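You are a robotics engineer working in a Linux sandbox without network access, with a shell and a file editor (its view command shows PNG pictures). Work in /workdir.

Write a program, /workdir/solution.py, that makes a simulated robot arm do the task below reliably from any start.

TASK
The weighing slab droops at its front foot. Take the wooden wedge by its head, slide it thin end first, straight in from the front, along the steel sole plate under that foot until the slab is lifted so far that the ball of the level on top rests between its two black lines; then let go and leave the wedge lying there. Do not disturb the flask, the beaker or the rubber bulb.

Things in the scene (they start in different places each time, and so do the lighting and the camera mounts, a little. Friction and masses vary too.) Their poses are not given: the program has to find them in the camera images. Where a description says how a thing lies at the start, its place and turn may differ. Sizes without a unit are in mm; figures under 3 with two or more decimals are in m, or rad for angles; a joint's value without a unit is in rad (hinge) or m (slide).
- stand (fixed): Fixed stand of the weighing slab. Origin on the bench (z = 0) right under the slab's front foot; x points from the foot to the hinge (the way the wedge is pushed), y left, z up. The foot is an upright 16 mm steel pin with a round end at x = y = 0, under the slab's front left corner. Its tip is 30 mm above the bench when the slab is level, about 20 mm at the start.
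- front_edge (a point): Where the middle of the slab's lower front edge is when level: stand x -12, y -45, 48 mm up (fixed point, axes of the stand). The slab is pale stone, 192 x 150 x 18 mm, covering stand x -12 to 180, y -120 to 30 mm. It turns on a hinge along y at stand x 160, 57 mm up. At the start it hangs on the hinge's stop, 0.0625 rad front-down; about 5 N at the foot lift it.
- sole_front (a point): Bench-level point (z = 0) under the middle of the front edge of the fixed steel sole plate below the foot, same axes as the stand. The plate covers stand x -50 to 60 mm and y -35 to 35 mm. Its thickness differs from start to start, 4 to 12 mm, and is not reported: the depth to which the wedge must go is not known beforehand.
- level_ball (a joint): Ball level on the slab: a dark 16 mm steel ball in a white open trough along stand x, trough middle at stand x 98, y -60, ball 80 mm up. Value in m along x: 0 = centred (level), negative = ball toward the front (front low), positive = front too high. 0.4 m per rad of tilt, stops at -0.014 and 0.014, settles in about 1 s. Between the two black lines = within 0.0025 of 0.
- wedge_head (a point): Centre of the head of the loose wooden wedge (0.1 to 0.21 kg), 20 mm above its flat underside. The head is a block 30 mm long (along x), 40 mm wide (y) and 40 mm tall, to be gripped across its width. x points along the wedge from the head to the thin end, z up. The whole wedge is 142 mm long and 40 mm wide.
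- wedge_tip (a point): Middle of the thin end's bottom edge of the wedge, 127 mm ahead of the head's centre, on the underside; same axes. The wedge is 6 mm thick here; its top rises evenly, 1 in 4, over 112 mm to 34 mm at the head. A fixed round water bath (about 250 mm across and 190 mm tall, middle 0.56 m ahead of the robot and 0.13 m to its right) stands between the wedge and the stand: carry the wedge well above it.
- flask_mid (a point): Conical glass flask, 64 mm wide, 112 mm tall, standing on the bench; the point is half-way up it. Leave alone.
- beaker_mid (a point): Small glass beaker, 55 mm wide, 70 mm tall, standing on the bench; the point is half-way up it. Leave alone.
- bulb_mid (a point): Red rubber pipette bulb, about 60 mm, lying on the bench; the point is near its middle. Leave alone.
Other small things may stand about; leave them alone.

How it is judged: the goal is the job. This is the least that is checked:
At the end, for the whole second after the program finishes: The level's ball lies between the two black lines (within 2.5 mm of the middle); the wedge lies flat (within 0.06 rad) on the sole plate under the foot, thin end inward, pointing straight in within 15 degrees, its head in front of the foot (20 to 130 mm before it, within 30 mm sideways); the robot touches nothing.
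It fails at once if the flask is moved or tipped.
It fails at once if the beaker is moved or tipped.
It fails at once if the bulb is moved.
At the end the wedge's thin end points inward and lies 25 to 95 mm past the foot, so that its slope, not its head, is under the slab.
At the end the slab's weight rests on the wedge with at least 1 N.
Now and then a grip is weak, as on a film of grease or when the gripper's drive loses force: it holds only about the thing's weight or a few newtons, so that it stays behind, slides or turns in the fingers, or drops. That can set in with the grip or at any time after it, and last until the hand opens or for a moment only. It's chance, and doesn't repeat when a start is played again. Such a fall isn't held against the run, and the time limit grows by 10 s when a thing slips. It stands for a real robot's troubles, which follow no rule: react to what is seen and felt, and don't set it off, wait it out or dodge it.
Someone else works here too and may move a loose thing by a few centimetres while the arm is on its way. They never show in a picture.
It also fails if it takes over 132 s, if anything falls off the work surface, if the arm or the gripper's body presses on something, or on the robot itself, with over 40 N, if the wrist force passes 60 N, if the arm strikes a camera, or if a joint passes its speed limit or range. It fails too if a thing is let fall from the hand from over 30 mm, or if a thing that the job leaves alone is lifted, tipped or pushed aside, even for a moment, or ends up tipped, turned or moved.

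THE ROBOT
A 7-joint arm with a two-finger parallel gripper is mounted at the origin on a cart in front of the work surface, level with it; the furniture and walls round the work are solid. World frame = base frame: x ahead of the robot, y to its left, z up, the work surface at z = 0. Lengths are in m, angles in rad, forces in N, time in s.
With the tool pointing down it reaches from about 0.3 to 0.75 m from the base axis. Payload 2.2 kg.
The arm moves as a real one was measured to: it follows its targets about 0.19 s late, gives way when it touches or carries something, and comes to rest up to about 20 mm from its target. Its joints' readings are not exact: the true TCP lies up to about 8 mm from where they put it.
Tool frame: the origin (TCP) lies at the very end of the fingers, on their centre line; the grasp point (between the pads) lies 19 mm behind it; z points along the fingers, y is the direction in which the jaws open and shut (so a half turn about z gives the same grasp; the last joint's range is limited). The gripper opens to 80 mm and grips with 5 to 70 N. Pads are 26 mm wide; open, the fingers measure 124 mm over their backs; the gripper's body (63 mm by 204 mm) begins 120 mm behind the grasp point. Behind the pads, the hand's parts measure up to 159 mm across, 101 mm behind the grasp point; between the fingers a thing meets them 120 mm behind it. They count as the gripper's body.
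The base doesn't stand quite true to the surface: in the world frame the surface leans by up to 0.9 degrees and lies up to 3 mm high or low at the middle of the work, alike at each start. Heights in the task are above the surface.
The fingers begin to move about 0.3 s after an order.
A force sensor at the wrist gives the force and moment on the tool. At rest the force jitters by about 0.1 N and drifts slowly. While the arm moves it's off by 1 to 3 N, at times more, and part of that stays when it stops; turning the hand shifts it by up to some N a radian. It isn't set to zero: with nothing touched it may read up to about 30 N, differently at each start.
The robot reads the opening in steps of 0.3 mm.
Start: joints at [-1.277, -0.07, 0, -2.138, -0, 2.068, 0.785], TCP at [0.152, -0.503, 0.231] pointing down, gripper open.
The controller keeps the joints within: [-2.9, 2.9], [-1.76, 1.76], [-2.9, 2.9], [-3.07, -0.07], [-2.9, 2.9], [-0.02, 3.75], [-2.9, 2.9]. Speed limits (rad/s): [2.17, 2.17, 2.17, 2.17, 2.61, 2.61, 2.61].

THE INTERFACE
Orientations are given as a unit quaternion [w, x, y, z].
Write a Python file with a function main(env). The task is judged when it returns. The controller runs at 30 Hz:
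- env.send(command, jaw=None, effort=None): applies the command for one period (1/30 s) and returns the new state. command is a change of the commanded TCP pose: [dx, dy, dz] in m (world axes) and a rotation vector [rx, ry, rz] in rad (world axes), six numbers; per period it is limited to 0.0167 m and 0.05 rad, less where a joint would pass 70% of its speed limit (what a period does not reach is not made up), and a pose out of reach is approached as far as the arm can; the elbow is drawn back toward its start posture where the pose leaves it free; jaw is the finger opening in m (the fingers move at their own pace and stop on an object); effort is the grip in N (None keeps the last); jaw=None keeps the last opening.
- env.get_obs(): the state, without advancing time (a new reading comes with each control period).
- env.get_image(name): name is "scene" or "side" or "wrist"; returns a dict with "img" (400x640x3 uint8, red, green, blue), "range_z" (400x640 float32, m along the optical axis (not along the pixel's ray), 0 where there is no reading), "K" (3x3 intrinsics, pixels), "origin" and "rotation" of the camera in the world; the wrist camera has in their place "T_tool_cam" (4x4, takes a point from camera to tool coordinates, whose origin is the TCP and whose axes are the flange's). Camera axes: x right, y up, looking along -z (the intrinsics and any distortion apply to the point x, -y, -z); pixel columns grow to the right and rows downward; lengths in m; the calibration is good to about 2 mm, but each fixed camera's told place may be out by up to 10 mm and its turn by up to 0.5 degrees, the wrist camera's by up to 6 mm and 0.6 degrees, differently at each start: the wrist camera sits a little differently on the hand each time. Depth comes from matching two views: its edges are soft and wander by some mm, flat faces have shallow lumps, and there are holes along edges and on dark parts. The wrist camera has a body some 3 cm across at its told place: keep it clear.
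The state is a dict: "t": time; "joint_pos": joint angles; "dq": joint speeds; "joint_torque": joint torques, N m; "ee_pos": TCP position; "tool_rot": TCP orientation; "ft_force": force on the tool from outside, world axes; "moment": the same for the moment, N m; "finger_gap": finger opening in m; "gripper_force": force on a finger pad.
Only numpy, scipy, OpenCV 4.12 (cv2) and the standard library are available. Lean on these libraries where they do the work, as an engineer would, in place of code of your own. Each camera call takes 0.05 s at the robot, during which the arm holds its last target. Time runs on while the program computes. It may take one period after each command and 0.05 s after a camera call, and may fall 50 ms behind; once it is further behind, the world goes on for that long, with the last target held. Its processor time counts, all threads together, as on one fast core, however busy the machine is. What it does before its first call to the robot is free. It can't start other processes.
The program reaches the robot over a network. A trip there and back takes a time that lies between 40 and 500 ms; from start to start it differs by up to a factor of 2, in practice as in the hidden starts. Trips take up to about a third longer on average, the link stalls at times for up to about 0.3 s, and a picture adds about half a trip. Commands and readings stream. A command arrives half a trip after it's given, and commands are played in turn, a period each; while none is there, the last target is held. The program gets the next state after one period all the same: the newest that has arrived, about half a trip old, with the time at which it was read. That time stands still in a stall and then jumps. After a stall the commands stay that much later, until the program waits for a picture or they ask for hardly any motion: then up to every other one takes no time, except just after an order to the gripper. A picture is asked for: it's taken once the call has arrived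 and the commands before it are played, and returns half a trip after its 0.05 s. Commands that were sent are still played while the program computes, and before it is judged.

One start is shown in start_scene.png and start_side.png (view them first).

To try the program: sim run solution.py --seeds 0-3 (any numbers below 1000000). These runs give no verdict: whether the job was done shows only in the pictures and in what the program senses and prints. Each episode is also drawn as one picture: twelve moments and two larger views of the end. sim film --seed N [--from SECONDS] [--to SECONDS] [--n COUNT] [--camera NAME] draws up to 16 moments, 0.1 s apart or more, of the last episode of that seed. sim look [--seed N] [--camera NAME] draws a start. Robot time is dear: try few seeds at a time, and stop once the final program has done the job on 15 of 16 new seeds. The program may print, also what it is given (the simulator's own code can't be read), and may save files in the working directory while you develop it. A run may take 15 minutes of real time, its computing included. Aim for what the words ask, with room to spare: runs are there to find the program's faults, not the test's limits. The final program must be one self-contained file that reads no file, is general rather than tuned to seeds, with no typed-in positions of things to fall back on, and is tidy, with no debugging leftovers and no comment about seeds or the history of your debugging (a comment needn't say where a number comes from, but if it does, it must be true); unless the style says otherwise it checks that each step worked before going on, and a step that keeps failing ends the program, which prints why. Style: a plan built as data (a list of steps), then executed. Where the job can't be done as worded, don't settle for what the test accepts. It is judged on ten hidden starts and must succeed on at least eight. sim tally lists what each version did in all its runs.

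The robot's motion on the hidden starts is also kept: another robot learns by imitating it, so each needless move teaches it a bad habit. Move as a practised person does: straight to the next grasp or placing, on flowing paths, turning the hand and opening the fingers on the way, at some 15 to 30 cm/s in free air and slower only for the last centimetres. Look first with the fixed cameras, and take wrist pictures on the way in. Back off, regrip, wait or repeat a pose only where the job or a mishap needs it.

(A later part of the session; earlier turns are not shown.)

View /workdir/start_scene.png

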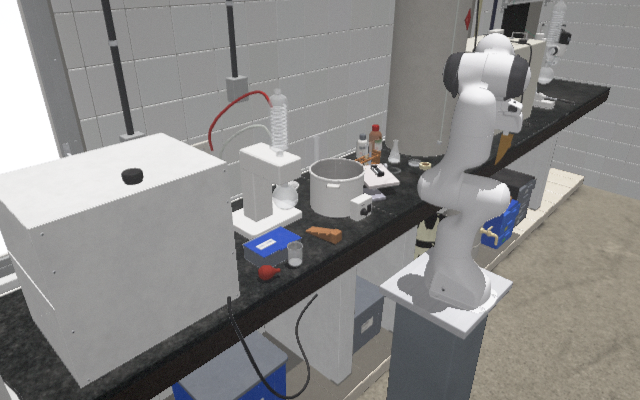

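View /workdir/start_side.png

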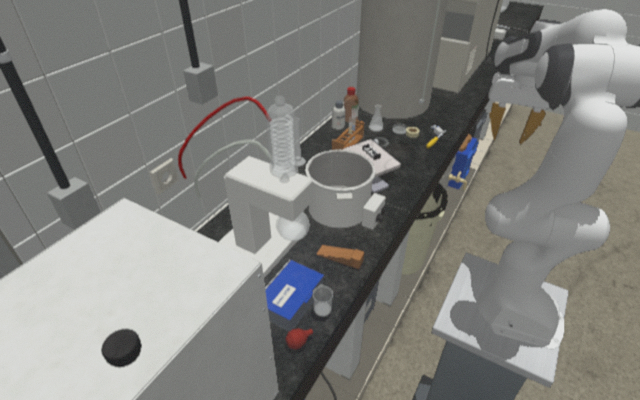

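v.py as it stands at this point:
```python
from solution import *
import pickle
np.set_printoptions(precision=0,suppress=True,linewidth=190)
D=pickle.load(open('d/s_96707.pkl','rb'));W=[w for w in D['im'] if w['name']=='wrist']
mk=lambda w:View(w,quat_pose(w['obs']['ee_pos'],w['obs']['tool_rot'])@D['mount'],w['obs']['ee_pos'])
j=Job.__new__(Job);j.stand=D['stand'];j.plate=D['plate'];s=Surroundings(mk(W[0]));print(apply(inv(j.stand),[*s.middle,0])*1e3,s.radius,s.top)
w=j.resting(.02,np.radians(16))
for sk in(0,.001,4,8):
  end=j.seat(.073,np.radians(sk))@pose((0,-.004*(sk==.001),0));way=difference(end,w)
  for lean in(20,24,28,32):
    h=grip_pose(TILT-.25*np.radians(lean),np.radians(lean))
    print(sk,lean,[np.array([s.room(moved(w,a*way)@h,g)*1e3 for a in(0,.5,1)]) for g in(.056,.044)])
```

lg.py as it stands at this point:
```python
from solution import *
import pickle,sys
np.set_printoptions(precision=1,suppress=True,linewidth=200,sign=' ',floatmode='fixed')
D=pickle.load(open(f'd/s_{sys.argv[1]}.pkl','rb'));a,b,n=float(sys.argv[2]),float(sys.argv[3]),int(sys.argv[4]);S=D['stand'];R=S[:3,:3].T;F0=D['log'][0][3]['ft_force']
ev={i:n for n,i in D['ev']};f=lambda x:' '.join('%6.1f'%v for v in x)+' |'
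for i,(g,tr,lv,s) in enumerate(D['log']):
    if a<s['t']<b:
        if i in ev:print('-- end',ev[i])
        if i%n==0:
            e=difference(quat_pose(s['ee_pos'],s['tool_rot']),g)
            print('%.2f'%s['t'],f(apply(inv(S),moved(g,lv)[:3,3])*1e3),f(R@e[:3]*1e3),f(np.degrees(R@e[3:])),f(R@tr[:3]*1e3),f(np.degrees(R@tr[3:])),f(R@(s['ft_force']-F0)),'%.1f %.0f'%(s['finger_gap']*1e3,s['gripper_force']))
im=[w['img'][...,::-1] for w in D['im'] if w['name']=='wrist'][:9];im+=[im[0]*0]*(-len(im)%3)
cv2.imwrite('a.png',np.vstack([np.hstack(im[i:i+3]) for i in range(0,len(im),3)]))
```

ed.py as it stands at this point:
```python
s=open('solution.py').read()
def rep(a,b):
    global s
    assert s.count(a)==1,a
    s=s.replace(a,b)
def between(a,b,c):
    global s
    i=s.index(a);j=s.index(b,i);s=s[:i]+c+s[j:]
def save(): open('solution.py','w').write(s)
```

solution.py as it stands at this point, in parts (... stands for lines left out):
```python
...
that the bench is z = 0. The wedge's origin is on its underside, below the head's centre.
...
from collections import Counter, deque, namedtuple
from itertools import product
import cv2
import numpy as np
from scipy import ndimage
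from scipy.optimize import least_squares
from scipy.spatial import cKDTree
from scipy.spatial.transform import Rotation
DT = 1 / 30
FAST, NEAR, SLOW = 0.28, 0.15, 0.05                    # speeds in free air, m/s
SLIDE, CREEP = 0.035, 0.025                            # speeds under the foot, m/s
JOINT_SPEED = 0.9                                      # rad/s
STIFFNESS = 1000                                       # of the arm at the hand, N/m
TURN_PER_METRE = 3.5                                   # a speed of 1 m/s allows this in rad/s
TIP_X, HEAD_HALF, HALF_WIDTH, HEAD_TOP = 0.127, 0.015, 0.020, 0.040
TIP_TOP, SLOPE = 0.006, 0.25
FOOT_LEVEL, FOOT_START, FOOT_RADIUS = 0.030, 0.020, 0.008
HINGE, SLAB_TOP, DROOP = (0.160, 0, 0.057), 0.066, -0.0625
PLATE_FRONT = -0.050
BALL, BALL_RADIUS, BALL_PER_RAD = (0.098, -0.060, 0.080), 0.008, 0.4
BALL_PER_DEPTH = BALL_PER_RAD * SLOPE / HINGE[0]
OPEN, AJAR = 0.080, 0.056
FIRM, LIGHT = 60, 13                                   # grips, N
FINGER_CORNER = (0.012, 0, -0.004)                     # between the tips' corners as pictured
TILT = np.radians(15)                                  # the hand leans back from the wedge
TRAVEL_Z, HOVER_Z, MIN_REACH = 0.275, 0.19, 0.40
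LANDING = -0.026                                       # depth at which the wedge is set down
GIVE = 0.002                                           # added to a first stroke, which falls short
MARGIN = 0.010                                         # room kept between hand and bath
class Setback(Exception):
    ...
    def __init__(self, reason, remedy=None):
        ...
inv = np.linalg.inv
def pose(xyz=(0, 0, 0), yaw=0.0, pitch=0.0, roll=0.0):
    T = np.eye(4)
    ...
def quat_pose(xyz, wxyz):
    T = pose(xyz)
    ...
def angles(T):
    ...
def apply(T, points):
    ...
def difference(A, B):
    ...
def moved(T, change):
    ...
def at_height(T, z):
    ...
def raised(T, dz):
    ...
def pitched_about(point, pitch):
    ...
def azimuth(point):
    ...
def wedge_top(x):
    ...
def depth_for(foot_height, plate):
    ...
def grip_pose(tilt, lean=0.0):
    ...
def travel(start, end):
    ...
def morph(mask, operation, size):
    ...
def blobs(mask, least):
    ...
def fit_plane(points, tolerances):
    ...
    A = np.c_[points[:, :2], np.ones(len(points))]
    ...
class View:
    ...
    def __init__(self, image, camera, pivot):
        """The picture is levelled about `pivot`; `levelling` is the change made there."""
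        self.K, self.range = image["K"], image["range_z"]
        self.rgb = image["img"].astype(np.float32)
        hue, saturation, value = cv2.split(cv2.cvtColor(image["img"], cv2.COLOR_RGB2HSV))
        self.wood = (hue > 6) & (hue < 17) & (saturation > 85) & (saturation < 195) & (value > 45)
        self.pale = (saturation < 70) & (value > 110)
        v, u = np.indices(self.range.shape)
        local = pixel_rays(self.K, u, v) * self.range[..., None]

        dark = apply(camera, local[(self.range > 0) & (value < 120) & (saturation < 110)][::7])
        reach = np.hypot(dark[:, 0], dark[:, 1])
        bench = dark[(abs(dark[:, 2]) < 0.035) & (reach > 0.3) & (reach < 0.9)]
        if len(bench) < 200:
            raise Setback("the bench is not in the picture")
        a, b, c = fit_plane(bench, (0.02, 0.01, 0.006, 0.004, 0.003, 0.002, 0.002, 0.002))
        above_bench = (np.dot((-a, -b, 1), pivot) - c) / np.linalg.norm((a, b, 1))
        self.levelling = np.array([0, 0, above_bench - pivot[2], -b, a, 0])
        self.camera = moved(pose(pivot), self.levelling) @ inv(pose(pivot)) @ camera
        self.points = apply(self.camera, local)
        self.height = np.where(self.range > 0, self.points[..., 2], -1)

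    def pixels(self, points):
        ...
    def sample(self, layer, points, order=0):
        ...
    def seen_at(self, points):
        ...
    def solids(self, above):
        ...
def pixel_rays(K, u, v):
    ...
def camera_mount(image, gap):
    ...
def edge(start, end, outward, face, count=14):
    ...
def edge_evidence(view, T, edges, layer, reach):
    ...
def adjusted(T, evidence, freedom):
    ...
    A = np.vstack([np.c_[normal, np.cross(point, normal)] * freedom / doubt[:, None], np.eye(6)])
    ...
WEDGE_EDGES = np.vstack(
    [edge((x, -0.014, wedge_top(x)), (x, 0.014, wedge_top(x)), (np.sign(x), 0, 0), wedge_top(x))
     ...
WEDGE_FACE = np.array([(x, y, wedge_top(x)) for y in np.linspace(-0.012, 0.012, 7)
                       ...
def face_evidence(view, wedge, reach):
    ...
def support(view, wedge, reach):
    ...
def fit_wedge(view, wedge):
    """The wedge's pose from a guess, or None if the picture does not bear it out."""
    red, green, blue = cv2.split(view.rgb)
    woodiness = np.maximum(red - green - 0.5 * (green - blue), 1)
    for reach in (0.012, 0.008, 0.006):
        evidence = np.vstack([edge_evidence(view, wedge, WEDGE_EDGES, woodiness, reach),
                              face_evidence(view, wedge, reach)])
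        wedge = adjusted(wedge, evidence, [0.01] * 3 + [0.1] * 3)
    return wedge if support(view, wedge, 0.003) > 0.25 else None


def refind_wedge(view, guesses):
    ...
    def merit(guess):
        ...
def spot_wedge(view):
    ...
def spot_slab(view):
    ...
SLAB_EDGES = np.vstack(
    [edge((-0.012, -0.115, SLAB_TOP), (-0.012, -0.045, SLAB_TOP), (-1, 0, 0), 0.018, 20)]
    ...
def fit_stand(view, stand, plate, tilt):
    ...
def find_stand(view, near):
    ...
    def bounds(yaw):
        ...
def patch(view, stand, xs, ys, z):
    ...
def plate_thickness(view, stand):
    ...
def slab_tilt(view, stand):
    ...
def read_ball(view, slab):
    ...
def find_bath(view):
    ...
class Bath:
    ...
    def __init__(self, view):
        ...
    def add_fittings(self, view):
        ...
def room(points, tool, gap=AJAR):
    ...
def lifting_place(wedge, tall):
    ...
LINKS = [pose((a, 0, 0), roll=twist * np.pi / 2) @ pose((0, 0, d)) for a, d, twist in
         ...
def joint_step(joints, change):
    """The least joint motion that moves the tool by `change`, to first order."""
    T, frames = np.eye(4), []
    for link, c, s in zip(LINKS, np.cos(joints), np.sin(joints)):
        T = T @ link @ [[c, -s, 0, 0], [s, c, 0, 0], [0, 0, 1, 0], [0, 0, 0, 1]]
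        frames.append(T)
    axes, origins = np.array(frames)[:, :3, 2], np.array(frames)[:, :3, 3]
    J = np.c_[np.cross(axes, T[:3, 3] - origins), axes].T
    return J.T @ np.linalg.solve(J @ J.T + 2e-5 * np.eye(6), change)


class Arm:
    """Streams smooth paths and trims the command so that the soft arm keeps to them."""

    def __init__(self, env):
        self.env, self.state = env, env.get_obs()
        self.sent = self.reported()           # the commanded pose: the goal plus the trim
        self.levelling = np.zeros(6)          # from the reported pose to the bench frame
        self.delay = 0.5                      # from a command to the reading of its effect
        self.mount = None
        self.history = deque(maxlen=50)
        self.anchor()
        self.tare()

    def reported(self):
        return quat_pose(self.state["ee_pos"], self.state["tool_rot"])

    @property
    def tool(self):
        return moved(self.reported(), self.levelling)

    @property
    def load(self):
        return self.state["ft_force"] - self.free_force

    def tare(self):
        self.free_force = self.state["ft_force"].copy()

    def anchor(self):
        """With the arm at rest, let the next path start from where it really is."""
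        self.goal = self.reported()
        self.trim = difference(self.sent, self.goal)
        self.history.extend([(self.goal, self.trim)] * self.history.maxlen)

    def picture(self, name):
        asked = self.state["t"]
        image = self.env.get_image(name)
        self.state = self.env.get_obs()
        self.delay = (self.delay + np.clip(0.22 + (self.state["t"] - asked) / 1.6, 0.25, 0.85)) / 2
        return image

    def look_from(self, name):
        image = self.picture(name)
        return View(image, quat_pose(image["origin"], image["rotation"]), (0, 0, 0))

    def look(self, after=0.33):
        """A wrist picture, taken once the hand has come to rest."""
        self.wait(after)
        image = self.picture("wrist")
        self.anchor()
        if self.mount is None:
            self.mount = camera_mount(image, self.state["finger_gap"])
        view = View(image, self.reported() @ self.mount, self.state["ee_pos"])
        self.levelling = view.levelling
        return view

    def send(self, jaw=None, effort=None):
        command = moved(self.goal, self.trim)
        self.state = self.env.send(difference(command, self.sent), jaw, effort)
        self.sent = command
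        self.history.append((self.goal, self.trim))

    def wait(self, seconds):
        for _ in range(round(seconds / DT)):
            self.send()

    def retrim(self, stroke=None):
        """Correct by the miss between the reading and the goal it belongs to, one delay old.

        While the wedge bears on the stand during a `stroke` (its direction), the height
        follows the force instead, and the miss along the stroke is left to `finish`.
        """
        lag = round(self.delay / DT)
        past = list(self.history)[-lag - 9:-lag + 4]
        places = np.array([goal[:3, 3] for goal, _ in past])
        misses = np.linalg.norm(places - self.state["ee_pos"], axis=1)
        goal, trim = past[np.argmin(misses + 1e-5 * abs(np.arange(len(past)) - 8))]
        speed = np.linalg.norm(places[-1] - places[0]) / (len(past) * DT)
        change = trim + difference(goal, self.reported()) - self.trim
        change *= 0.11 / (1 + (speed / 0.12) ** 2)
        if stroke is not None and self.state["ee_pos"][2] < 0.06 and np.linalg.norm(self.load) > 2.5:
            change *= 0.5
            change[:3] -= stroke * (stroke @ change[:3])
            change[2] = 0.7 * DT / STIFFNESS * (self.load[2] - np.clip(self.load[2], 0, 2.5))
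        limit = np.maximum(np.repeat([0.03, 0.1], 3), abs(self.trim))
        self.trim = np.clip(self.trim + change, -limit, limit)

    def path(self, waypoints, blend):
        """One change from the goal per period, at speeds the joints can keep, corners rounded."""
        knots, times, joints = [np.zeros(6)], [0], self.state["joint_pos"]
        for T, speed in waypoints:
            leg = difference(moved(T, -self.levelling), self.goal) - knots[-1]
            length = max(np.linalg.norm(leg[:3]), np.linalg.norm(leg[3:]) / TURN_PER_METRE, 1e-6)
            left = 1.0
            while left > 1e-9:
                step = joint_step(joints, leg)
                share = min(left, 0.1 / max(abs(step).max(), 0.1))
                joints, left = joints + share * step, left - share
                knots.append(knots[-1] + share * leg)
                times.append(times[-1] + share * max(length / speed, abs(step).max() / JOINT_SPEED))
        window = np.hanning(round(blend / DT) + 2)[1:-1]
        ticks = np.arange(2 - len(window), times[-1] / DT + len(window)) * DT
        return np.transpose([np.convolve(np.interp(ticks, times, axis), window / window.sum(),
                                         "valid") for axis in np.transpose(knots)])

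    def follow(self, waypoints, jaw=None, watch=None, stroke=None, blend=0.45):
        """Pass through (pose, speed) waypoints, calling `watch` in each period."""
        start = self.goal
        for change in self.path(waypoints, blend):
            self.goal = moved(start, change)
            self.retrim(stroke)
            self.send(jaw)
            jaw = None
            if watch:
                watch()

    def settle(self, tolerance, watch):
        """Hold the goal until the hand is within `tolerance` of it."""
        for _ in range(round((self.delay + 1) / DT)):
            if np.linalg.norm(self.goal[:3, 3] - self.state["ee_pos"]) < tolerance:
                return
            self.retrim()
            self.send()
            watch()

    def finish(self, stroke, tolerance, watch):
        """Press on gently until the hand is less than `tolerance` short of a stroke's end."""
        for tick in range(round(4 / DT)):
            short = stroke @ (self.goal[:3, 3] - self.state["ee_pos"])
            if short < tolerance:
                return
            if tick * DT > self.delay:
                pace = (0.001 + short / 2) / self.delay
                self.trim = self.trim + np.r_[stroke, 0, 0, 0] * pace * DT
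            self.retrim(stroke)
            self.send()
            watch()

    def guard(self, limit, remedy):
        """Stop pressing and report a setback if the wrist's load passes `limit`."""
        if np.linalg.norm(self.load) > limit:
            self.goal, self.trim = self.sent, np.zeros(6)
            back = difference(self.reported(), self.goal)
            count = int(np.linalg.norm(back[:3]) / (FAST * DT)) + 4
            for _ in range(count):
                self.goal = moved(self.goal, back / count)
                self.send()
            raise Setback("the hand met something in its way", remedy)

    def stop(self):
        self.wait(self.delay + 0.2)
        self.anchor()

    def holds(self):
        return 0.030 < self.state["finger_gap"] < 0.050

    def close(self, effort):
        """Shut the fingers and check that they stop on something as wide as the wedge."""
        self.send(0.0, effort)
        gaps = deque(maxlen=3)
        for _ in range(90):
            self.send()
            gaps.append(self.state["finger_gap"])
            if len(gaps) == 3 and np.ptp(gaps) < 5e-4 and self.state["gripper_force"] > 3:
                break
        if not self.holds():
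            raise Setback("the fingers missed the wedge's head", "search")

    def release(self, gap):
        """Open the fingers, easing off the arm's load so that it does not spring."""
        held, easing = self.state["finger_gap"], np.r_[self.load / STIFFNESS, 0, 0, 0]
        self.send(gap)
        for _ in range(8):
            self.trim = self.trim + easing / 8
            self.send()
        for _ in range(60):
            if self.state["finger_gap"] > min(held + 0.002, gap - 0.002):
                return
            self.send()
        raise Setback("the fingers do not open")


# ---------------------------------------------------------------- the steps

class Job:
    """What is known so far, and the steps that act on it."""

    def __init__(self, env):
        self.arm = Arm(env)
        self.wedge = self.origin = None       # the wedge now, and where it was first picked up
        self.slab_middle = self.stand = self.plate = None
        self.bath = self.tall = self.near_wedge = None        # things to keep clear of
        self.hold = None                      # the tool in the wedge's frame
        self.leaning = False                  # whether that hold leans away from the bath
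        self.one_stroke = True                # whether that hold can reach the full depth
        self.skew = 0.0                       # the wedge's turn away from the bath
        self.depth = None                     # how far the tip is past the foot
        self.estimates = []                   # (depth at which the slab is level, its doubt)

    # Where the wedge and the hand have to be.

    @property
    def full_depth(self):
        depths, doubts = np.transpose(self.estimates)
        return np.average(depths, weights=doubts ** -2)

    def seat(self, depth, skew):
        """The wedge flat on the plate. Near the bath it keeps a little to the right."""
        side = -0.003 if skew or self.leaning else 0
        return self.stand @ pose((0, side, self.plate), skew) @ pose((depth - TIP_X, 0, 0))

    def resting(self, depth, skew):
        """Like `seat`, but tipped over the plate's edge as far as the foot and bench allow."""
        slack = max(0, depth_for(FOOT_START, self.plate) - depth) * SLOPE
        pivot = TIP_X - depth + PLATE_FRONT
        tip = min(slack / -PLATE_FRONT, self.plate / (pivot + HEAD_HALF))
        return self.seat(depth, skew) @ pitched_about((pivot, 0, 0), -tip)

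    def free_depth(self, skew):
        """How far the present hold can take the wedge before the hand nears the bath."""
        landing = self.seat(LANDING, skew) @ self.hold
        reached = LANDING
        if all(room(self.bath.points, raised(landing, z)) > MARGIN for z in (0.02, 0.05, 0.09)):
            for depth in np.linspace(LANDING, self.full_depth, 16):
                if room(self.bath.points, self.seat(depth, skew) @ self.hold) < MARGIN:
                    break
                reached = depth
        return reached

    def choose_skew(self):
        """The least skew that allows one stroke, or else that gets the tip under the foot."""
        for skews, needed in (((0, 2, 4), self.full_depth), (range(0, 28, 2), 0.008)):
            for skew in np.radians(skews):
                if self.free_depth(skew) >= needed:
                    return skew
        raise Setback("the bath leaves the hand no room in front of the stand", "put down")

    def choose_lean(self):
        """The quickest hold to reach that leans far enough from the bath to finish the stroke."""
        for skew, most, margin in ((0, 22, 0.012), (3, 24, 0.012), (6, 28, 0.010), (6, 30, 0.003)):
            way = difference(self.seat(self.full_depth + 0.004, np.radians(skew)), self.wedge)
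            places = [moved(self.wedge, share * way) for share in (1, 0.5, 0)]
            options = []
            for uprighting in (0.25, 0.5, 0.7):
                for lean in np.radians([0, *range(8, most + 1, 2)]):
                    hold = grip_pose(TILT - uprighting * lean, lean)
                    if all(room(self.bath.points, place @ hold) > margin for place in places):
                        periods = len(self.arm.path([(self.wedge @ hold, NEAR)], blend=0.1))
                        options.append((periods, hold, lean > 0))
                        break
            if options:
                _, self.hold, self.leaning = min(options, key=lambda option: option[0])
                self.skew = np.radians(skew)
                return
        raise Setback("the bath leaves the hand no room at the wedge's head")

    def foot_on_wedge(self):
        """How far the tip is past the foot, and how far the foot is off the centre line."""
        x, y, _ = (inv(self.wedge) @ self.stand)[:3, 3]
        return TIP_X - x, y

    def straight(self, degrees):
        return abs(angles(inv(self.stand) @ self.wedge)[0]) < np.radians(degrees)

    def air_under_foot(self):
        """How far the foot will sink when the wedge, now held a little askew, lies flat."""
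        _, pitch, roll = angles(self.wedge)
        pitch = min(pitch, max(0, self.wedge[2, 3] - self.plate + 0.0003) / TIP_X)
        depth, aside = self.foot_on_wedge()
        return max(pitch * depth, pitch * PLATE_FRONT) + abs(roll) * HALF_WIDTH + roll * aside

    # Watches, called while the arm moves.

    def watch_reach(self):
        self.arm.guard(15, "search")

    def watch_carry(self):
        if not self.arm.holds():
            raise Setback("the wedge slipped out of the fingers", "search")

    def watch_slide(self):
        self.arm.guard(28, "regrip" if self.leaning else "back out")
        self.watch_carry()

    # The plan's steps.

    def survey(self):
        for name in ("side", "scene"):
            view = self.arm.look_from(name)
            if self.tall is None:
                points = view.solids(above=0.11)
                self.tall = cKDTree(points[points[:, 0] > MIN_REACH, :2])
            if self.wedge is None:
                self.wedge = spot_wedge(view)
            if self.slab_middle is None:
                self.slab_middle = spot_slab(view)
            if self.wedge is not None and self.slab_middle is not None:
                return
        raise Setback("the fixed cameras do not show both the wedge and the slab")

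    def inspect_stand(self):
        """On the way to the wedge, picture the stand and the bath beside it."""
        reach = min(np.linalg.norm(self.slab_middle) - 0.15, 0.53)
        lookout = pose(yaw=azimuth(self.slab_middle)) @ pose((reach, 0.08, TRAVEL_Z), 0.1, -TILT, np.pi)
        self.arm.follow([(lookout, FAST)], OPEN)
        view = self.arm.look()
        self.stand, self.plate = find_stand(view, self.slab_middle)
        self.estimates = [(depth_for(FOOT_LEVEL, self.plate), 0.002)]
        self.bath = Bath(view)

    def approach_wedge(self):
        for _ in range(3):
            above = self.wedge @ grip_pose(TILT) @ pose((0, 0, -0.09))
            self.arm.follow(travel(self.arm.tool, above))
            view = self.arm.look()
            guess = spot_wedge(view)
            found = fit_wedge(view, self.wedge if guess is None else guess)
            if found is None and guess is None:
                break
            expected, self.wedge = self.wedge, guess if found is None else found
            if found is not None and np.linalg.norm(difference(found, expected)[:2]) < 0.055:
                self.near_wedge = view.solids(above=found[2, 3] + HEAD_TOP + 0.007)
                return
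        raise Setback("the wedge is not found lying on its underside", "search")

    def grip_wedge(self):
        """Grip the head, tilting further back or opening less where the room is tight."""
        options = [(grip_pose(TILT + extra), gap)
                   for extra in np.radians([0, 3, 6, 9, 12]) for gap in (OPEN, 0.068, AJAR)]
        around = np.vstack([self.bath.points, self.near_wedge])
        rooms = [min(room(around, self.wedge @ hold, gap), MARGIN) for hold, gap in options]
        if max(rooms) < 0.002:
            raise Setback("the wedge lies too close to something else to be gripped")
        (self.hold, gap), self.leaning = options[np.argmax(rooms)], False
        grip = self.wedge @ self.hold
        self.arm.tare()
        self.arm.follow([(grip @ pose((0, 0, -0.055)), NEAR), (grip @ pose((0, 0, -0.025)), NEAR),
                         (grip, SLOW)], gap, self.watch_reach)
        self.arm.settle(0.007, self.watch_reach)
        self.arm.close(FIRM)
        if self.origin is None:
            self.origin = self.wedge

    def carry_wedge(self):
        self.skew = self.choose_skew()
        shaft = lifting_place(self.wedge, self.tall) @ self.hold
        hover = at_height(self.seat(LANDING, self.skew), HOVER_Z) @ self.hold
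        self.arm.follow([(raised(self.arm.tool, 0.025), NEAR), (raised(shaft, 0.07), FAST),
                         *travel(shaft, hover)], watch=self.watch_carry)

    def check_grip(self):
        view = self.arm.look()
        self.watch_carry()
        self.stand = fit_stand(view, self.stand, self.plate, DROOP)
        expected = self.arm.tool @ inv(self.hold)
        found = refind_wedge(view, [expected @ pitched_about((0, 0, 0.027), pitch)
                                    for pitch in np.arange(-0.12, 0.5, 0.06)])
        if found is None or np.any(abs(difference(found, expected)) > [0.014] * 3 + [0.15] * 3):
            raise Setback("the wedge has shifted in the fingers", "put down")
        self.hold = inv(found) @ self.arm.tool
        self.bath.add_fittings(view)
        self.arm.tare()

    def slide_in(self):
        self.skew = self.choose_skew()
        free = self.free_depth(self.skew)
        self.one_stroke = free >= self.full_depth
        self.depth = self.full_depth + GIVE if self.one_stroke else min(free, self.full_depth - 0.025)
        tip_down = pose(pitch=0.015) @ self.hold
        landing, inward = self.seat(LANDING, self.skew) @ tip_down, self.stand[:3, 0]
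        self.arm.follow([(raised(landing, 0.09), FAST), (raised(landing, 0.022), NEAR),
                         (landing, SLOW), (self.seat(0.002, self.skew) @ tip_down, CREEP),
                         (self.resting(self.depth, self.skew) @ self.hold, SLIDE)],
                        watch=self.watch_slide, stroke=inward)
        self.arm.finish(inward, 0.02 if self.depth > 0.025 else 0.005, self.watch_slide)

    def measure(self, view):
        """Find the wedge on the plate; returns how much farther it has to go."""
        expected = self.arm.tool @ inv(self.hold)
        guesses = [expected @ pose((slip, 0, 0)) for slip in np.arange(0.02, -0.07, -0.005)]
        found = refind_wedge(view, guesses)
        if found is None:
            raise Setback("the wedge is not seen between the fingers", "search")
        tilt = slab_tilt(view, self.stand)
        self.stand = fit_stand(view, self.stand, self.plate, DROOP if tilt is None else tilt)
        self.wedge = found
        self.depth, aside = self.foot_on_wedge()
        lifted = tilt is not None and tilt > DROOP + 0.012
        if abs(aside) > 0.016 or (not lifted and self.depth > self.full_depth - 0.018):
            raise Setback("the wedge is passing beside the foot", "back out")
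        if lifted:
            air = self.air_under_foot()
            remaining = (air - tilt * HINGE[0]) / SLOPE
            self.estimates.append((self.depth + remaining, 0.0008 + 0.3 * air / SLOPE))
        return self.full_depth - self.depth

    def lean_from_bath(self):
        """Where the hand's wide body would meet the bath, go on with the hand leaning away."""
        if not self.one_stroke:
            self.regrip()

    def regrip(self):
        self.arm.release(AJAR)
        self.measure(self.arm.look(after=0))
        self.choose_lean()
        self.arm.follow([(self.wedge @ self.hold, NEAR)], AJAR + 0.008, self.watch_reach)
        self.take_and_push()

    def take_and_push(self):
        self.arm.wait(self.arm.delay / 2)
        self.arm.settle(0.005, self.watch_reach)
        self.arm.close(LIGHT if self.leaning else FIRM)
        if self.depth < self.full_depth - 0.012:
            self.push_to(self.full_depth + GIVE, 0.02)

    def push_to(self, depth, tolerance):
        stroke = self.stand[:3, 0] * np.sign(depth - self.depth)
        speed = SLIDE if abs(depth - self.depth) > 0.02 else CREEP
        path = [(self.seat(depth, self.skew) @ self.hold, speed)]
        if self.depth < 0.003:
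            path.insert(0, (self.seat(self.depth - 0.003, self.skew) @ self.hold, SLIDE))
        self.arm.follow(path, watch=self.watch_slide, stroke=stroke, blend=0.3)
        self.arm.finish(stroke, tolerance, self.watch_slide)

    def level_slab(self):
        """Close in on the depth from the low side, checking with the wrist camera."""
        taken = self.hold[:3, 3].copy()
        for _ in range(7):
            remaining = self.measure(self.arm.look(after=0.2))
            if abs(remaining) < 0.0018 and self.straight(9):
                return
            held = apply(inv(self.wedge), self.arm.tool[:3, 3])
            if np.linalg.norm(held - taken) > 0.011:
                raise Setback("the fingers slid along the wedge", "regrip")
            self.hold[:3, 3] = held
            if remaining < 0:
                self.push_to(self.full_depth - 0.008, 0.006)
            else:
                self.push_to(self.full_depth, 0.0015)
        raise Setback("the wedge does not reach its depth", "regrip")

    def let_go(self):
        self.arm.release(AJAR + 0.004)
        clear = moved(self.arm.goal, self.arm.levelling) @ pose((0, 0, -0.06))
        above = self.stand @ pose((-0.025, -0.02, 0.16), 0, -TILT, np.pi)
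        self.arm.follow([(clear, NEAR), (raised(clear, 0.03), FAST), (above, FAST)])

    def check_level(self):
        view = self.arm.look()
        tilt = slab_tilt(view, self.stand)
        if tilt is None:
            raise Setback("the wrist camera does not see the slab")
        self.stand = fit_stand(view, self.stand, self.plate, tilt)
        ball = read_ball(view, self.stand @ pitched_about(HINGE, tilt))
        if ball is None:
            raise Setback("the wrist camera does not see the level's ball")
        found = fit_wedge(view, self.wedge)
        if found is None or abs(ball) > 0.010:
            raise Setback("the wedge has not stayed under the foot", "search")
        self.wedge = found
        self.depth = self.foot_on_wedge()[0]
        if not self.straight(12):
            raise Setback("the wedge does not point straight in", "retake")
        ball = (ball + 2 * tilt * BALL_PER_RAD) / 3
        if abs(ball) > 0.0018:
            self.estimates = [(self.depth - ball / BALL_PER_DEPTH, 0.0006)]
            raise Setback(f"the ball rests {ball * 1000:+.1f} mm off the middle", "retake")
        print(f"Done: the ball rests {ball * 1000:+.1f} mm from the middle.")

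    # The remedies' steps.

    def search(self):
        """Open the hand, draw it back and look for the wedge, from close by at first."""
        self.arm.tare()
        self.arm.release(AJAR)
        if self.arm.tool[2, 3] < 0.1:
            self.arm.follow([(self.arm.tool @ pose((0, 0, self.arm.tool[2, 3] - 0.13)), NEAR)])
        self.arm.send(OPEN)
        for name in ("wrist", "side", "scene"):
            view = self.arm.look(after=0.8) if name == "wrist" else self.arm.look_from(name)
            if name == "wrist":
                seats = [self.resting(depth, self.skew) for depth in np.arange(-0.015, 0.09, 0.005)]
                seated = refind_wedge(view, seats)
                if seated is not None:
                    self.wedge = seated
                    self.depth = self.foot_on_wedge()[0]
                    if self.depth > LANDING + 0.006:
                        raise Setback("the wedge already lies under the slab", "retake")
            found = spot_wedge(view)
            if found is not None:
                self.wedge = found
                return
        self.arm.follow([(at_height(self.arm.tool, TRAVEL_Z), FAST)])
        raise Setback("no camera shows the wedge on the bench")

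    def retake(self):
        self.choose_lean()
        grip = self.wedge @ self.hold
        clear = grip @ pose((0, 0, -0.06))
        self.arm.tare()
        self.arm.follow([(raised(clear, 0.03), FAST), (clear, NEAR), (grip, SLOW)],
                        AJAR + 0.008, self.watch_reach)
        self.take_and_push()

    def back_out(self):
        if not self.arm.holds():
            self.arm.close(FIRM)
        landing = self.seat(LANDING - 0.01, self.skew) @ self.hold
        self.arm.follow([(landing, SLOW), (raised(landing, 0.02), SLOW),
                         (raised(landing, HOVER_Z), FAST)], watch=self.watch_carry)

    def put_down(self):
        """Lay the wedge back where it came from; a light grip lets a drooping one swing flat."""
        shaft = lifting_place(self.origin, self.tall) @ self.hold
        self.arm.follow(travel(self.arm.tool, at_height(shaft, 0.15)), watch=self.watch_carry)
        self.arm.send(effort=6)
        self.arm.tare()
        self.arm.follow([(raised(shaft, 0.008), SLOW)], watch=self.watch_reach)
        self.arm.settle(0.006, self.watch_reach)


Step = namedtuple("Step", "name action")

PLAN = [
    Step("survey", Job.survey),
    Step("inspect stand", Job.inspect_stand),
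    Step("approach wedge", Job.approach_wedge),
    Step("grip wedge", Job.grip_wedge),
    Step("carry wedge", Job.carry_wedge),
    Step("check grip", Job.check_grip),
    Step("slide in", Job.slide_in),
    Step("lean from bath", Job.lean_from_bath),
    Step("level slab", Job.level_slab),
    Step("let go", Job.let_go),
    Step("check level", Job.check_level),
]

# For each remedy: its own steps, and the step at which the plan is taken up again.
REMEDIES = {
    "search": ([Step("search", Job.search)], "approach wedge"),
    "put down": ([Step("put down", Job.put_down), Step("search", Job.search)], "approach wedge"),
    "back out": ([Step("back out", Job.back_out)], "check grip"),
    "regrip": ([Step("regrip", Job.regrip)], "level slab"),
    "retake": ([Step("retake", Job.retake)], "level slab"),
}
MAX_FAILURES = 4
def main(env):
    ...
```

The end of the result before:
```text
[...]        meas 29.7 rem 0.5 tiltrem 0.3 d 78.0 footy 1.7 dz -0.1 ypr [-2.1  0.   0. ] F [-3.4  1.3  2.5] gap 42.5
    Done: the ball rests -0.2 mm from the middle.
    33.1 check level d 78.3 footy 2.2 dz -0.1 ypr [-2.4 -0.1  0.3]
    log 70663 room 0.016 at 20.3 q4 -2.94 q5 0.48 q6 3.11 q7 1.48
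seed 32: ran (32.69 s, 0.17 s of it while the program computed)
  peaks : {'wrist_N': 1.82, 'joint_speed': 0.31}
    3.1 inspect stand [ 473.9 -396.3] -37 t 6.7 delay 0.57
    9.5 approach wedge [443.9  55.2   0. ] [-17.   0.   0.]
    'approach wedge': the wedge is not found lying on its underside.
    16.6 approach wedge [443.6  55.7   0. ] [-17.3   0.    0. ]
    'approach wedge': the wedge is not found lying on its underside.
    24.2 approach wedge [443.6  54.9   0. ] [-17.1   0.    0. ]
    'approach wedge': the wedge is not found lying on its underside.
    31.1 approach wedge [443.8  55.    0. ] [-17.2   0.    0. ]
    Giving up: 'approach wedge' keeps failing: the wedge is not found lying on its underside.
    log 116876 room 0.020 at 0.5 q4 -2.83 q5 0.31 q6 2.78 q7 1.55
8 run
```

```bash
cd /workdir; cat > v.py <<'E'
from solution import *
import pickle,glob
np.set_printoptions(precision=0,suppress=True,linewidth=190)
D=pickle.load(open('d/s_116876.pkl','rb'));W=[w for w in D['im'] if w['name']=='wrist']
mk=lambda w:View(w,quat_pose(w['obs']['ee_pos'],w['obs']['tool_rot'])@D['mount'],w['obs']['ee_pos'])
v=mk(W[1]);cv2.imwrite('a.png',np.hstack([W[1]['img'][...,::-1],np.dstack([v.wood*255]*3).astype(np.uint8)]))
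for f in glob.glob('d/s_*'):
    D=pickle.load(open(f,'rb'));W=[w for w in D['im'] if w['name']=='wrist'];v=mk(W[1]);g=spot_wedge(v);hsv=cv2.cvtColor(W[1]['img'],cv2.COLOR_RGB2HSV)
    fm=morph((v.range>0)&(v.range<.2),cv2.MORPH_ERODE,9)
    print(f,[np.percentile(v.sample(hsv[...,i],apply(g,WEDGE_FACE)),[2,50,98]) for i in range(3)],np.percentile(hsv[fm],[2,98],axis=0).T.tolist())
E
python3 v.py; python3 lg.py 83248 22.3 25.5 2 | cut -c1-200; python3 v.py >/dev/null
```

View /workdir/a.png

```text
d/s_83248.pkl [array([13., 15., 17.]), array([131., 140., 143.]), array([222., 235., 244.])] [[19.0, 21.0], [165.0, 187.0], [98.0, 232.0]]
d/s_107704.pkl [array([14., 15., 17.]), array([134., 142., 146.]), array([221., 233., 244.])] [[0.0, 22.0], [0.0, 185.0], [136.0, 246.0]]
d/s_87310.pkl [array([14., 15., 16.]), array([140., 145., 148.]), array([223., 234., 241.])] [[0.0, 21.0], [1.0, 189.0], [109.0, 247.0]]
d/s_116876.pkl [array([17., 19., 22.]), array([117., 126., 135.]), array([243., 246., 247.])] [[0.0, 120.0], [0.0, 188.0], [92.0, 245.0]]
d/s_70663.pkl [array([12., 13., 14.]), array([149., 151., 153.]), array([193., 208., 224.])] [[17.0, 19.0], [20.0, 194.0], [80.0, 223.0]]
d/s_80586.pkl [array([13., 13., 14.]), array([140., 144., 146.]), array([205., 215., 229.])] [[15.0, 20.0], [6.0, 186.0], [116.0, 223.0]]
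d/s_92819.pkl [array([14., 19., 21.]), array([125., 131., 144.]), array([177., 244., 246.])] [[6.0, 19.0], [4.0, 184.0], [116.0, 192.0]]
d/s_109184.pkl [array([13., 13., 14.]), array([150., 152., 154.]), array([205., 213., 222.])] [[18.0, 19.0], [173.0, 193.0], [96.0, 202.0]]
d/s_98379.pkl [array([12., 13., 13.]), array([153., 156., 157.]), array([218., 225., 232.])] [[17.0, 19.0], [154.0, 193.0], [109.0, 230.0]]
d/s_81125.pkl [array([13., 15., 16.]), array([140., 144., 150.]), array([194., 235., 241.])] [[15.0, 19.0], [16.0, 192.0], [92.0, 211.0]]
d/s_101598.pkl [array([13., 14., 15.]), array([138., 142., 146.]), array([222., 234., 241.])] [[18.0, 19.0], [168.0, 190.0], [95.0, 228.0]]
d/s_99351.pkl [array([12., 12., 13.]), array([143., 145., 148.]), array([184., 200., 209.])] [[18.0, 19.0], [159.0, 184.0], [116.0, 186.0]]
d/s_96707.pkl [array([14., 16., 17.]), array([133., 140., 144.]), array([235., 241., 245.])] [[10.0, 21.0], [11.0, 190.0], [101.0, 240.0]]
d/s_92441.pkl [array([13., 14., 16.]), array([148., 153., 156.]), array([207., 220., 238.])] [[16.0, 23.0], [14.0, 190.0], [125.0, 245.0]]
d/s_86126.pkl [array([13., 14., 16.]), array([143., 147., 152.]), array([224., 237., 243.])] [[18.0, 19.0], [169.0, 192.0], [90.0, 214.0]]
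d/s_111209.pkl [array([14., 16., 16.]), array([140., 143., 147.]), array([223., 237., 241.])] [[8.0, 20.0], [8.0, 193.0], [72.0, 235.0]]
d/s_81183.pkl [array([14., 15., 17.]), array([132., 140., 144.]), array([221., 232., 243.])] [[0.0, 30.0], [2.0, 187.0], [100.0, 232.0]]
22.41  -47.5    2.8   21.9 |   -1.2    0.1    0.1 |   -0.2   -0.2    0.1 |   15.7    1.2    4.8 |    0.4   -0.6    0.8 |   -4.3   -0.4    0.1 | 37.8 60
22.44  -47.5    2.8   21.9 |   -0.8    0.0    0.1 |   -0.2   -0.2    0.1 |   15.7    1.2    4.8 |    0.4   -0.6    0.8 |   -4.4   -0.3    0.1 | 37.8 60
22.49  -47.5    2.8   21.9 |   -0.3   -0.0    0.1 |   -0.2   -0.2    0.1 |   15.7    1.2    4.8 |    0.4   -0.6    0.8 |   -4.5   -0.2    0.3 | 37.8 60
22.56  -47.5    2.8   21.9 |   -0.0   -0.1    0.1 |   -0.2   -0.2    0.2 |   15.7    1.2    4.8 |    0.4   -0.6    0.8 |   -4.4   -0.4    0.1 | 37.8 60
-- end level slab
23.53  -47.1    2.7   21.9 |    0.0   -0.0   -0.0 |    0.0   -0.0   -0.0 |   14.8    1.2    4.9 |    0.6   -0.4    0.6 |   -4.3   -0.4    0.1 | 37.8 60
23.60  -47.1    2.7   21.9 |    0.0    0.0   -0.0 |    0.0   -0.0   -0.0 |   13.9    1.2    5.3 |    0.6   -0.4    0.6 |   -4.3   -0.5    0.2 | 37.8 60
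23.65  -47.1    2.7   21.9 |    0.0    0.0   -0.0 |    0.0    0.0   -0.0 |   12.9    1.1    5.6 |    0.6   -0.4    0.6 |   -4.4   -0.3    0.1 | 37.8 60
23.72  -47.1    2.7   21.9 |    0.0    0.0   -0.0 |    0.0    0.0   -0.0 |   11.9    1.1    6.0 |    0.6   -0.4    0.6 |   -4.2   -0.4    0.2 | 37.8 60
23.77  -47.1    2.7   21.9 |    0.0    0.0    0.0 |    0.0   -0.0   -0.0 |   11.4    1.1    6.2 |    0.6   -0.4    0.6 |   -4.2   -0.4    0.1 | 37.8 60
23.77  -47.1    2.7   21.9 |    0.0    0.0    0.0 |    0.0   -0.0   -0.0 |   11.4    1.1    6.2 |    0.6   -0.4    0.6 |   -4.2   -0.4    0.1 | 37.8 60
23.83  -47.1    2.7   21.9 |    0.0    0.0   -0.0 |    0.0   -0.0   -0.0 |   11.4    1.1    6.2 |    0.6   -0.4    0.6 |   -4.3   -0.3    0.3 | 37.8 60
23.90  -47.1    2.7   21.9 |    0.0   -0.0   -0.0 |    0.0   -0.0   -0.0 |   11.4    1.1    6.2 |    0.6   -0.4    0.6 |   -4.2   -0.6    0.1 | 37.8 60
24.04  -47.1    2.7   21.9 |    0.0   -0.0    0.0 |    0.0   -0.0   -0.0 |   11.4    1.1    6.2 |    0.6   -0.4    0.6 |   -4.2   -0.5    0.3 | 37.8 60
24.11  -47.1    2.7   21.9 |    0.0    0.0    0.0 |    0.0   -0.0   -0.0 |   11.4    1.1    6.2 |    0.6   -0.4    0.6 |   -4.2   -0.5    0.1 | 37.8 60
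24.18  -47.1    2.7   21.9 |    0.0    0.0   -0.0 |    0.0    0.0   -0.0 |   11.4    1.1    6.2 |    0.6   -0.4    0.6 |   -4.0   -0.4    0.1 | 37.8 60
24.25  -47.1    2.7   21.9 |    0.0    0.0   -0.0 |    0.0    0.0   -0.0 |   11.4    1.1    6.2 |    0.6   -0.4    0.6 |   -3.3   -0.4   -0.8 | 38.4 27
24.32  -47.1    2.7   22.0 |    0.4    0.2    0.2 |    0.0   -0.0    0.0 |   11.7    1.1    6.0 |    0.6   -0.4    0.6 |   -1.2   -0.7   -0.8 | 42.8 0
24.38  -47.3    2.7   22.5 |    2.5    0.1    1.2 |    0.0   -0.2   -0.0 |   12.1    1.0    5.7 |    0.6   -0.4    0.6 |   -0.3    0.1   -0.5 | 48.8 0
24.46  -47.8    2.6   24.4 |    5.2   -0.1    1.0 |    0.0   -0.5   -0.0 |   11.7    1.1    5.2 |    0.6   -0.4    0.6 |    0.2    0.5   -0.4 | 56.1 0
24.52  -49.0    2.5   28.5 |    7.7   -0.2   -2.2 |    0.0   -0.6   -0.1 |   10.7    1.1    4.6 |    0.6   -0.3    0.6 |   -0.2   -0.1   -0.5 | 58.9 0
24.59  -50.8    2.3   35.2 |   10.1   -0.2   -8.5 |    0.0   -0.6   -0.1 |    9.6    1.2    4.0 |    0.6   -0.2    0.7 |   -0.2   -0.1   -0.5 | 59.9 0
24.66  -53.2    2.0   43.8 |   12.5    0.0  -17.0 |    0.0   -0.6   -0.1 |    8.6    1.3    3.4 |    0.6   -0.1    0.7 |   -0.1   -0.2   -0.5 | 59.9 0
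24.69  -55.8    1.7   53.3 |   15.2    0.3  -26.5 |    0.0   -0.6   -0.1 |    7.9    1.4    3.0 |    0.6   -0.0    0.7 |   -0.2   -0.2   -0.4 | 59.9 0
24.73  -58.3    1.5   63.4 |   17.7    0.6  -36.6 |    0.0   -0.6   -0.1 |    7.2    1.5    2.7 |    0.6    0.0    0.7 |   -0.2   -0.5   -0.4 | 59.9 0
24.79  -60.3    1.2   74.7 |   19.7    1.0  -47.9 |    0.1   -0.6   -0.1 |    6.8    1.5    2.4 |    0.6    0.1    0.7 |   -0.2   -0.2   -0.2 | 59.9 0
24.92  -60.7    0.5   87.8 |   20.1    1.8  -61.0 |    0.1   -0.7    0.0 |    6.4    1.5    2.2 |    0.6    0.1    0.7 |   -0.1   -0.1   -0.5 | 59.9 0
24.98  -58.3   -1.1  102.3 |   17.7    3.3  -75.4 |    0.2   -0.7    0.2 |    6.1    1.5    2.0 |    0.5    0.1    0.7 |   -0.0   -0.2   -0.3 | 59.9 0
25.04  -52.4   -3.8  117.3 |   11.9    6.1  -90.4 |    0.3   -0.8    0.6 |    5.9    1.5    1.8 |    0.5    0.1    0.7 |    0.1   -0.1   -0.4 | 59.9 0
25.12  -43.9   -7.7  131.6 |    3.5    9.9 -104.5 |    0.5   -0.9    1.2 |    5.7    1.5    1.9 |    0.5    0.2    0.7 |   -0.2   -0.2   -0.7 | 59.9 0
25.18  -34.9  -11.7  143.5 |   -5.0   13.9 -115.6 |    0.7   -1.1    1.8 |    5.3    1.5    2.0 |    0.5    0.2    0.7 |   -0.1   -0.6   -1.4 | 59.9 0
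25.25  -27.7  -14.8  152.3 |  -11.6   17.1 -121.6 |    0.9   -1.3    2.3 |    4.8    1.5    2.1 |    0.5    0.3    0.7 |   -0.2    0.1   -1.5 | 59.9 0
25.32  -23.4  -16.7  157.4 |  -15.7   18.9 -121.6 |    1.0   -1.3    2.6 |    4.1    1.5    2.0 |    0.5    0.3    0.7 |    0.1    0.3   -0.9 | 59.9 0
25.36  -21.6  -17.5  159.5 |  -17.4   19.7 -119.2 |    1.1   -1.3    2.7 |    3.2    1.5    1.7 |    0.5    0.4    0.7 |   -1.1    0.7   -1.0 | 59.9 0
25.43  -21.2  -17.7  160.0 |  -17.9   19.9 -110.5 |    1.1   -1.3    2.7 |    2.4    1.4    1.3 |    0.5    0.4    0.7 |   -1.2   -0.1   -1.2 | 59.9 0
-- end let go
25.49  -21.2  -17.7  160.0 |  -18.3   19.8  -99.2 |    1.1   -1.3    2.7 |    1.9    1.4    1.1 |    0.5    0.4    0.7 |   -0.8   -0.4   -1.1 | 59.9 0
```

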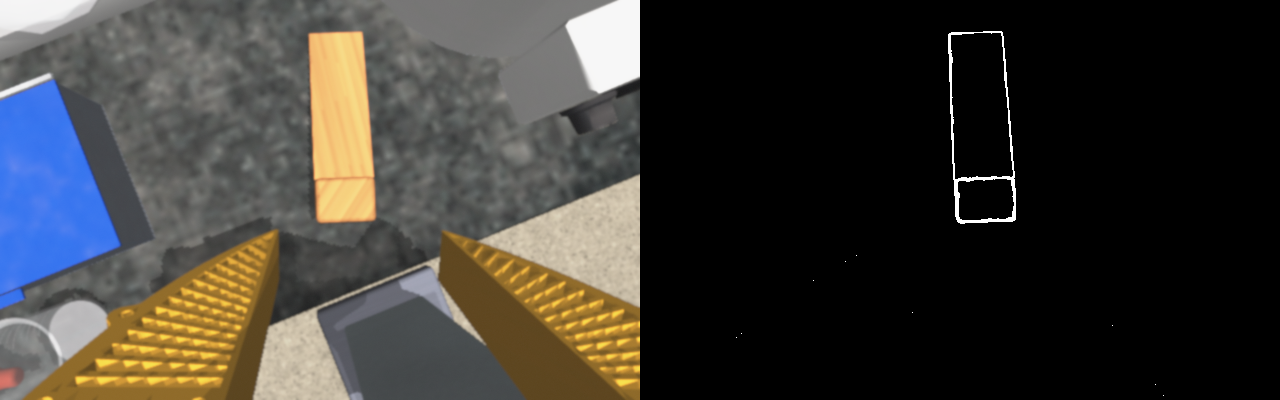

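```bash
cd /workdir; python3 - <<'E'
from ed import *
between("        self.wood = (hue > 6)","        self.pale","""        glaring = (value > 215) & (hue < 30) & (saturation < 165)       # overexposed wood is yellow
        self.wood = (hue > 6) & ((hue < 17) | glaring) & (saturation > 75) & (value > 40)
""")
rep("(value < 120) & (saturation < 110)","(value < 165) & (saturation < 100)")
rep("""    red, green, blue = cv2.split(view.rgb)
    woodiness = np.maximum(red - green - 0.5 * (green - blue), 1)
""","""    woodiness = np.maximum(view.rgb[..., 0] - view.rgb[..., 2], 1)
""")
rep("""        return max(pitch * depth, pitch * PLATE_FRONT) + abs(roll) * HALF_WIDTH + roll * aside
""","""        air = max(pitch * depth, pitch * PLATE_FRONT) + abs(roll) * HALF_WIDTH + roll * aside
        return max(0, air - 0.0002)           # noise in the angles alone gives about this much
""")
rep("np.r_[self.load / STIFFNESS, 0, 0, 0]","np.r_[1.7 * self.load[:2] / STIFFNESS, 0, 0, 0, 0]")
rep("0.02 if self.depth > 0.025 else 0.005","np.clip(self.depth - 0.006, 0.004, 0.02)")
save()
E
cat > fault.py <<'E'

_main2=main
class _Env:
    def __init__(s,e):s.e=e;s.st=0;s.n=0;s.get_obs=e.get_obs;s.get_image=e.get_image
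    def send(s,c,jaw=None,effort=None):
        j=_J[0];ev=[n for n,_ in _D['ev']];last=ev[-1] if ev else '';z=j.arm.goal[2,3]
        if s.st==1:
            s.n+=1
            if FAULT in'BD' and s.n==25:jaw=0.
        if s.st==0:
            if FAULT=='A' and last=='grip wedge' and z>.15:s.st=1;effort=5
            if FAULT=='B' and last=='grip wedge':s.st=1;[s.e.send(np.zeros(6),.044) for _ in range(10)]
            if FAULT=='C' and last=='check grip' and z<.05 and apply(inv(j.stand),j.arm.goal[:3,3])[0]>-.1:s.st=1;jaw=.0415
            if FAULT=='D' and last=='check grip' and z<.055:s.st=1;jaw=.048
        return s.e.send(c,jaw,effort)
def main(env):_main2(_Env(env))
E
cat > gf.sh <<'E'
cd /workdir; (cat solution.py tail.py; echo "FAULT='$1'"; cat fault.py) > devf.py; sim run devf.py --seeds $2 | sed 's/(forces smoothed.*limit)//' | grep -v 'printed:'
E
sh gf.sh A 32; sh gf.sh B 28; sh gf.sh C 29; sh gf.sh D 26
```

```text
seed 32: ran (26.46 s, 0.28 s of it while the program computed)
  peaks : {'wrist_N': 5.18, 'joint_speed': 0.44}
    3.1 inspect stand [ 474.  -396.1] -37 t 6.8 delay 0.57
    6.4 approach wedge [442.6  53.1  -0.1] [-18.8  -0.2  -0.6]
    14.2 check grip hold [ 6.3 -0.2 16.1] [  0.5 -15.9  -0.4]
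    19.2 slide in skew 0 depth 70/68
       meas 20.0 rem 7.9 tiltrem 8.0 d 60.8 footy 1.9 dz 0.2 ypr [-2.1  0.  -0.1] F [-4.5  0.1  1.8] gap 39.7
       meas 22.0 rem -0.2 tiltrem -0.8 d 68.3 footy 0.7 dz 0.2 ypr [0.4 0.  0.1] F [-4.4  0.1  1.9] gap 39.7
    Done: the ball rests +0.5 mm from the middle.
    24.9 check level d 68.4 footy -0.5 dz 0.5 ypr [1.2 0.7 1. ]
    log 116876 room 0.020 at 0.5 q4 -2.83 q5 0.88 q6 3.06 q7 2.02
seed 32 drawn, picture: /workdir/pics/film_53_32.png
1 run
seed 28: ran (36.19 s, 0.27 s of it while the program computed)
  peaks : {'wrist_N': 6.24, 'joint_speed': 0.45}
    3.3 inspect stand [ 476.4 -328.3] -22 t 6.7 delay 0.56
    6.4 approach wedge [445.1  60.9  -0.1] [10.4 -0.1 -0.5]
    'carry wedge': the wedge slipped out of the fingers.
    17.1 approach wedge [445.5  62.7  -0.1] [ 8.7 -0.1 -0.1]
    24.0 check grip hold [ 4.8  0.2 17.9] [ -0.6 -15.5  -0.4]
    29.0 slide in skew 0 depth 70/68
       meas 29.8 rem 7.9 tiltrem 8.0 d 60.7 footy 3.0 dz 0.0 ypr [-1.6  0.  -0.6] F [-5.1  0.   2.7] gap 37.8
       meas 31.8 rem 0.2 tiltrem 0.3 d 68.8 footy 0.5 dz -0.2 ypr [-1.  -0.3  0.6] F [-4.9  0.   2.6] gap 37.8
    Done: the ball rests -0.3 mm from the middle.
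    34.6 check level d 69.6 footy 0.1 dz -0.1 ypr [ 0.1 -0.   0. ]
    log 81183 room 0.020 at 0.4 q4 -2.88 q5 0.50 q6 3.11 q7 1.14
seed 28 drawn, picture: /workdir/pics/film_54_28.png
1 run
seed 29: ran (35.44 s, 0.21 s of it while the program computed)
  peaks : {'wrist_N': 5.38, 'joint_speed': 0.4}
    3.2 inspect stand [ 453.8 -379. ] -36 t 7.0 delay 0.58
    6.6 approach wedge [424.1  68.9  -0.3] [27.1  0.1 -0.7]
    13.9 check grip hold [ 3.2 -0.1 18.1] [  0.4 -15.3  -1.1]
    18.6 slide in skew 0 depth 69/67
       meas 19.5 rem 43.8 tiltrem 42.0 d 23.3 footy -1.5 dz -0.9 ypr [-1.8 -1.   0.1] F [-0.5 -0.3  2.6] gap 41.6
    'level slab': the fingers slid along the wedge.
       meas 21.9 rem 39.4 tiltrem 41.2 d 27.7 footy -1.3 dz -1.2 ypr [-1.7 -0.7  0.1] F [0.1 0.1 1.9] gap 56.1
       meas 28.3 rem 21.8 tiltrem 22.3 d 48.7 footy 2.3 dz -0.3 ypr [-0.6  0.3 -0.1] F [-4.3  0.3  2.1] gap 37.8
       meas 30.8 rem 0.8 tiltrem -0.3 d 68.8 footy -1.6 dz -0.1 ypr [ 1.6  0.3 -0.1] F [-4.4  0.1  2.4] gap 37.8
    Done: the ball rests +1.0 mm from the middle.
    33.8 check level d 70.4 footy -1.5 dz -0.3 ypr [ 2.  -0.1 -0.8]
    log 109184 room 0.020 at 0.5 q4 -2.91 q5 0.48 q6 3.09 q7 0.99
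seed 29 drawn, picture: /workdir/pics/film_55_29.png
1 run
seed 26: ran (58.51 s, 0.29 s of it while the program computed)
  peaks : {'wrist_N': 12.06, 'joint_speed': 0.69}
    3.2 inspect stand [ 498.4 -297.9] -33 t 8.9 delay 0.53
    6.0 approach wedge [437.   40.6  -0.3] [-0.1 -0.4 -0.8]
    13.2 check grip hold [ 5.4  0.1 15.8] [  0.6 -15.5  -0.9]
    15.9 slide in skew 2 depth 31/59
    'slide in': the wedge slipped out of the fingers.
    21.7 approach wedge [ 360.2 -241.3   -0.1] [-49.5   0.1  -1. ]
    28.2 check grip hold [ 4.8  0.2 14.2] [  0.5 -18.1  -0.9]
    32.1 slide in skew 0 depth 8/59
       meas 33.6 rem 51.9 tiltrem 39.3 d 7.4 footy 2.0 dz -5.1 ypr [-2.5 -4.1  0. ] F [-0.1  0.2  1.4] gap 56.1
    40.4 lean from bath hold [ 4.   0.  26.5] [ -2.2 -12.3  10.2]
       meas 41.2 rem 8.4 tiltrem 8.2 d 50.4 footy 1.5 dz 0.2 ypr [ 3.3  0.2 -0.3] F [-5.9 -0.9  5.2] gap 40.0
       meas 45.4 rem -2.5 tiltrem -3.1 d 61.7 footy -0.5 dz 0.6 ypr [0.8 0.3 0.8] F [-5.5  0.7  3.1] gap 40.0
       meas 49.3 rem 8.7 tiltrem 8.8 d 50.4 footy 4.3 dz 0.1 ypr [ 1.6  0.  -0.3] F [ 0.7  0.6 -1. ] gap 40.0
       meas 53.9 rem -1.7 tiltrem -2.3 d 61.0 footy 0.4 dz 0.2 ypr [0.7 0.2 1.2] F [-4.6 -0.4  0.2] gap 40.0
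    Done: the ball rests +1.4 mm from the middle.
    56.9 check level d 61.9 footy 0.7 dz 0.0 ypr [ 0.4 -0.4  0.7]
    log 92819 room 0.006 at 34.8 q4 -2.90 q5 1.30 q6 3.21 q7 1.95
seed 26 drawn, picture: /workdir/pics/film_56_26.png
1 run
```

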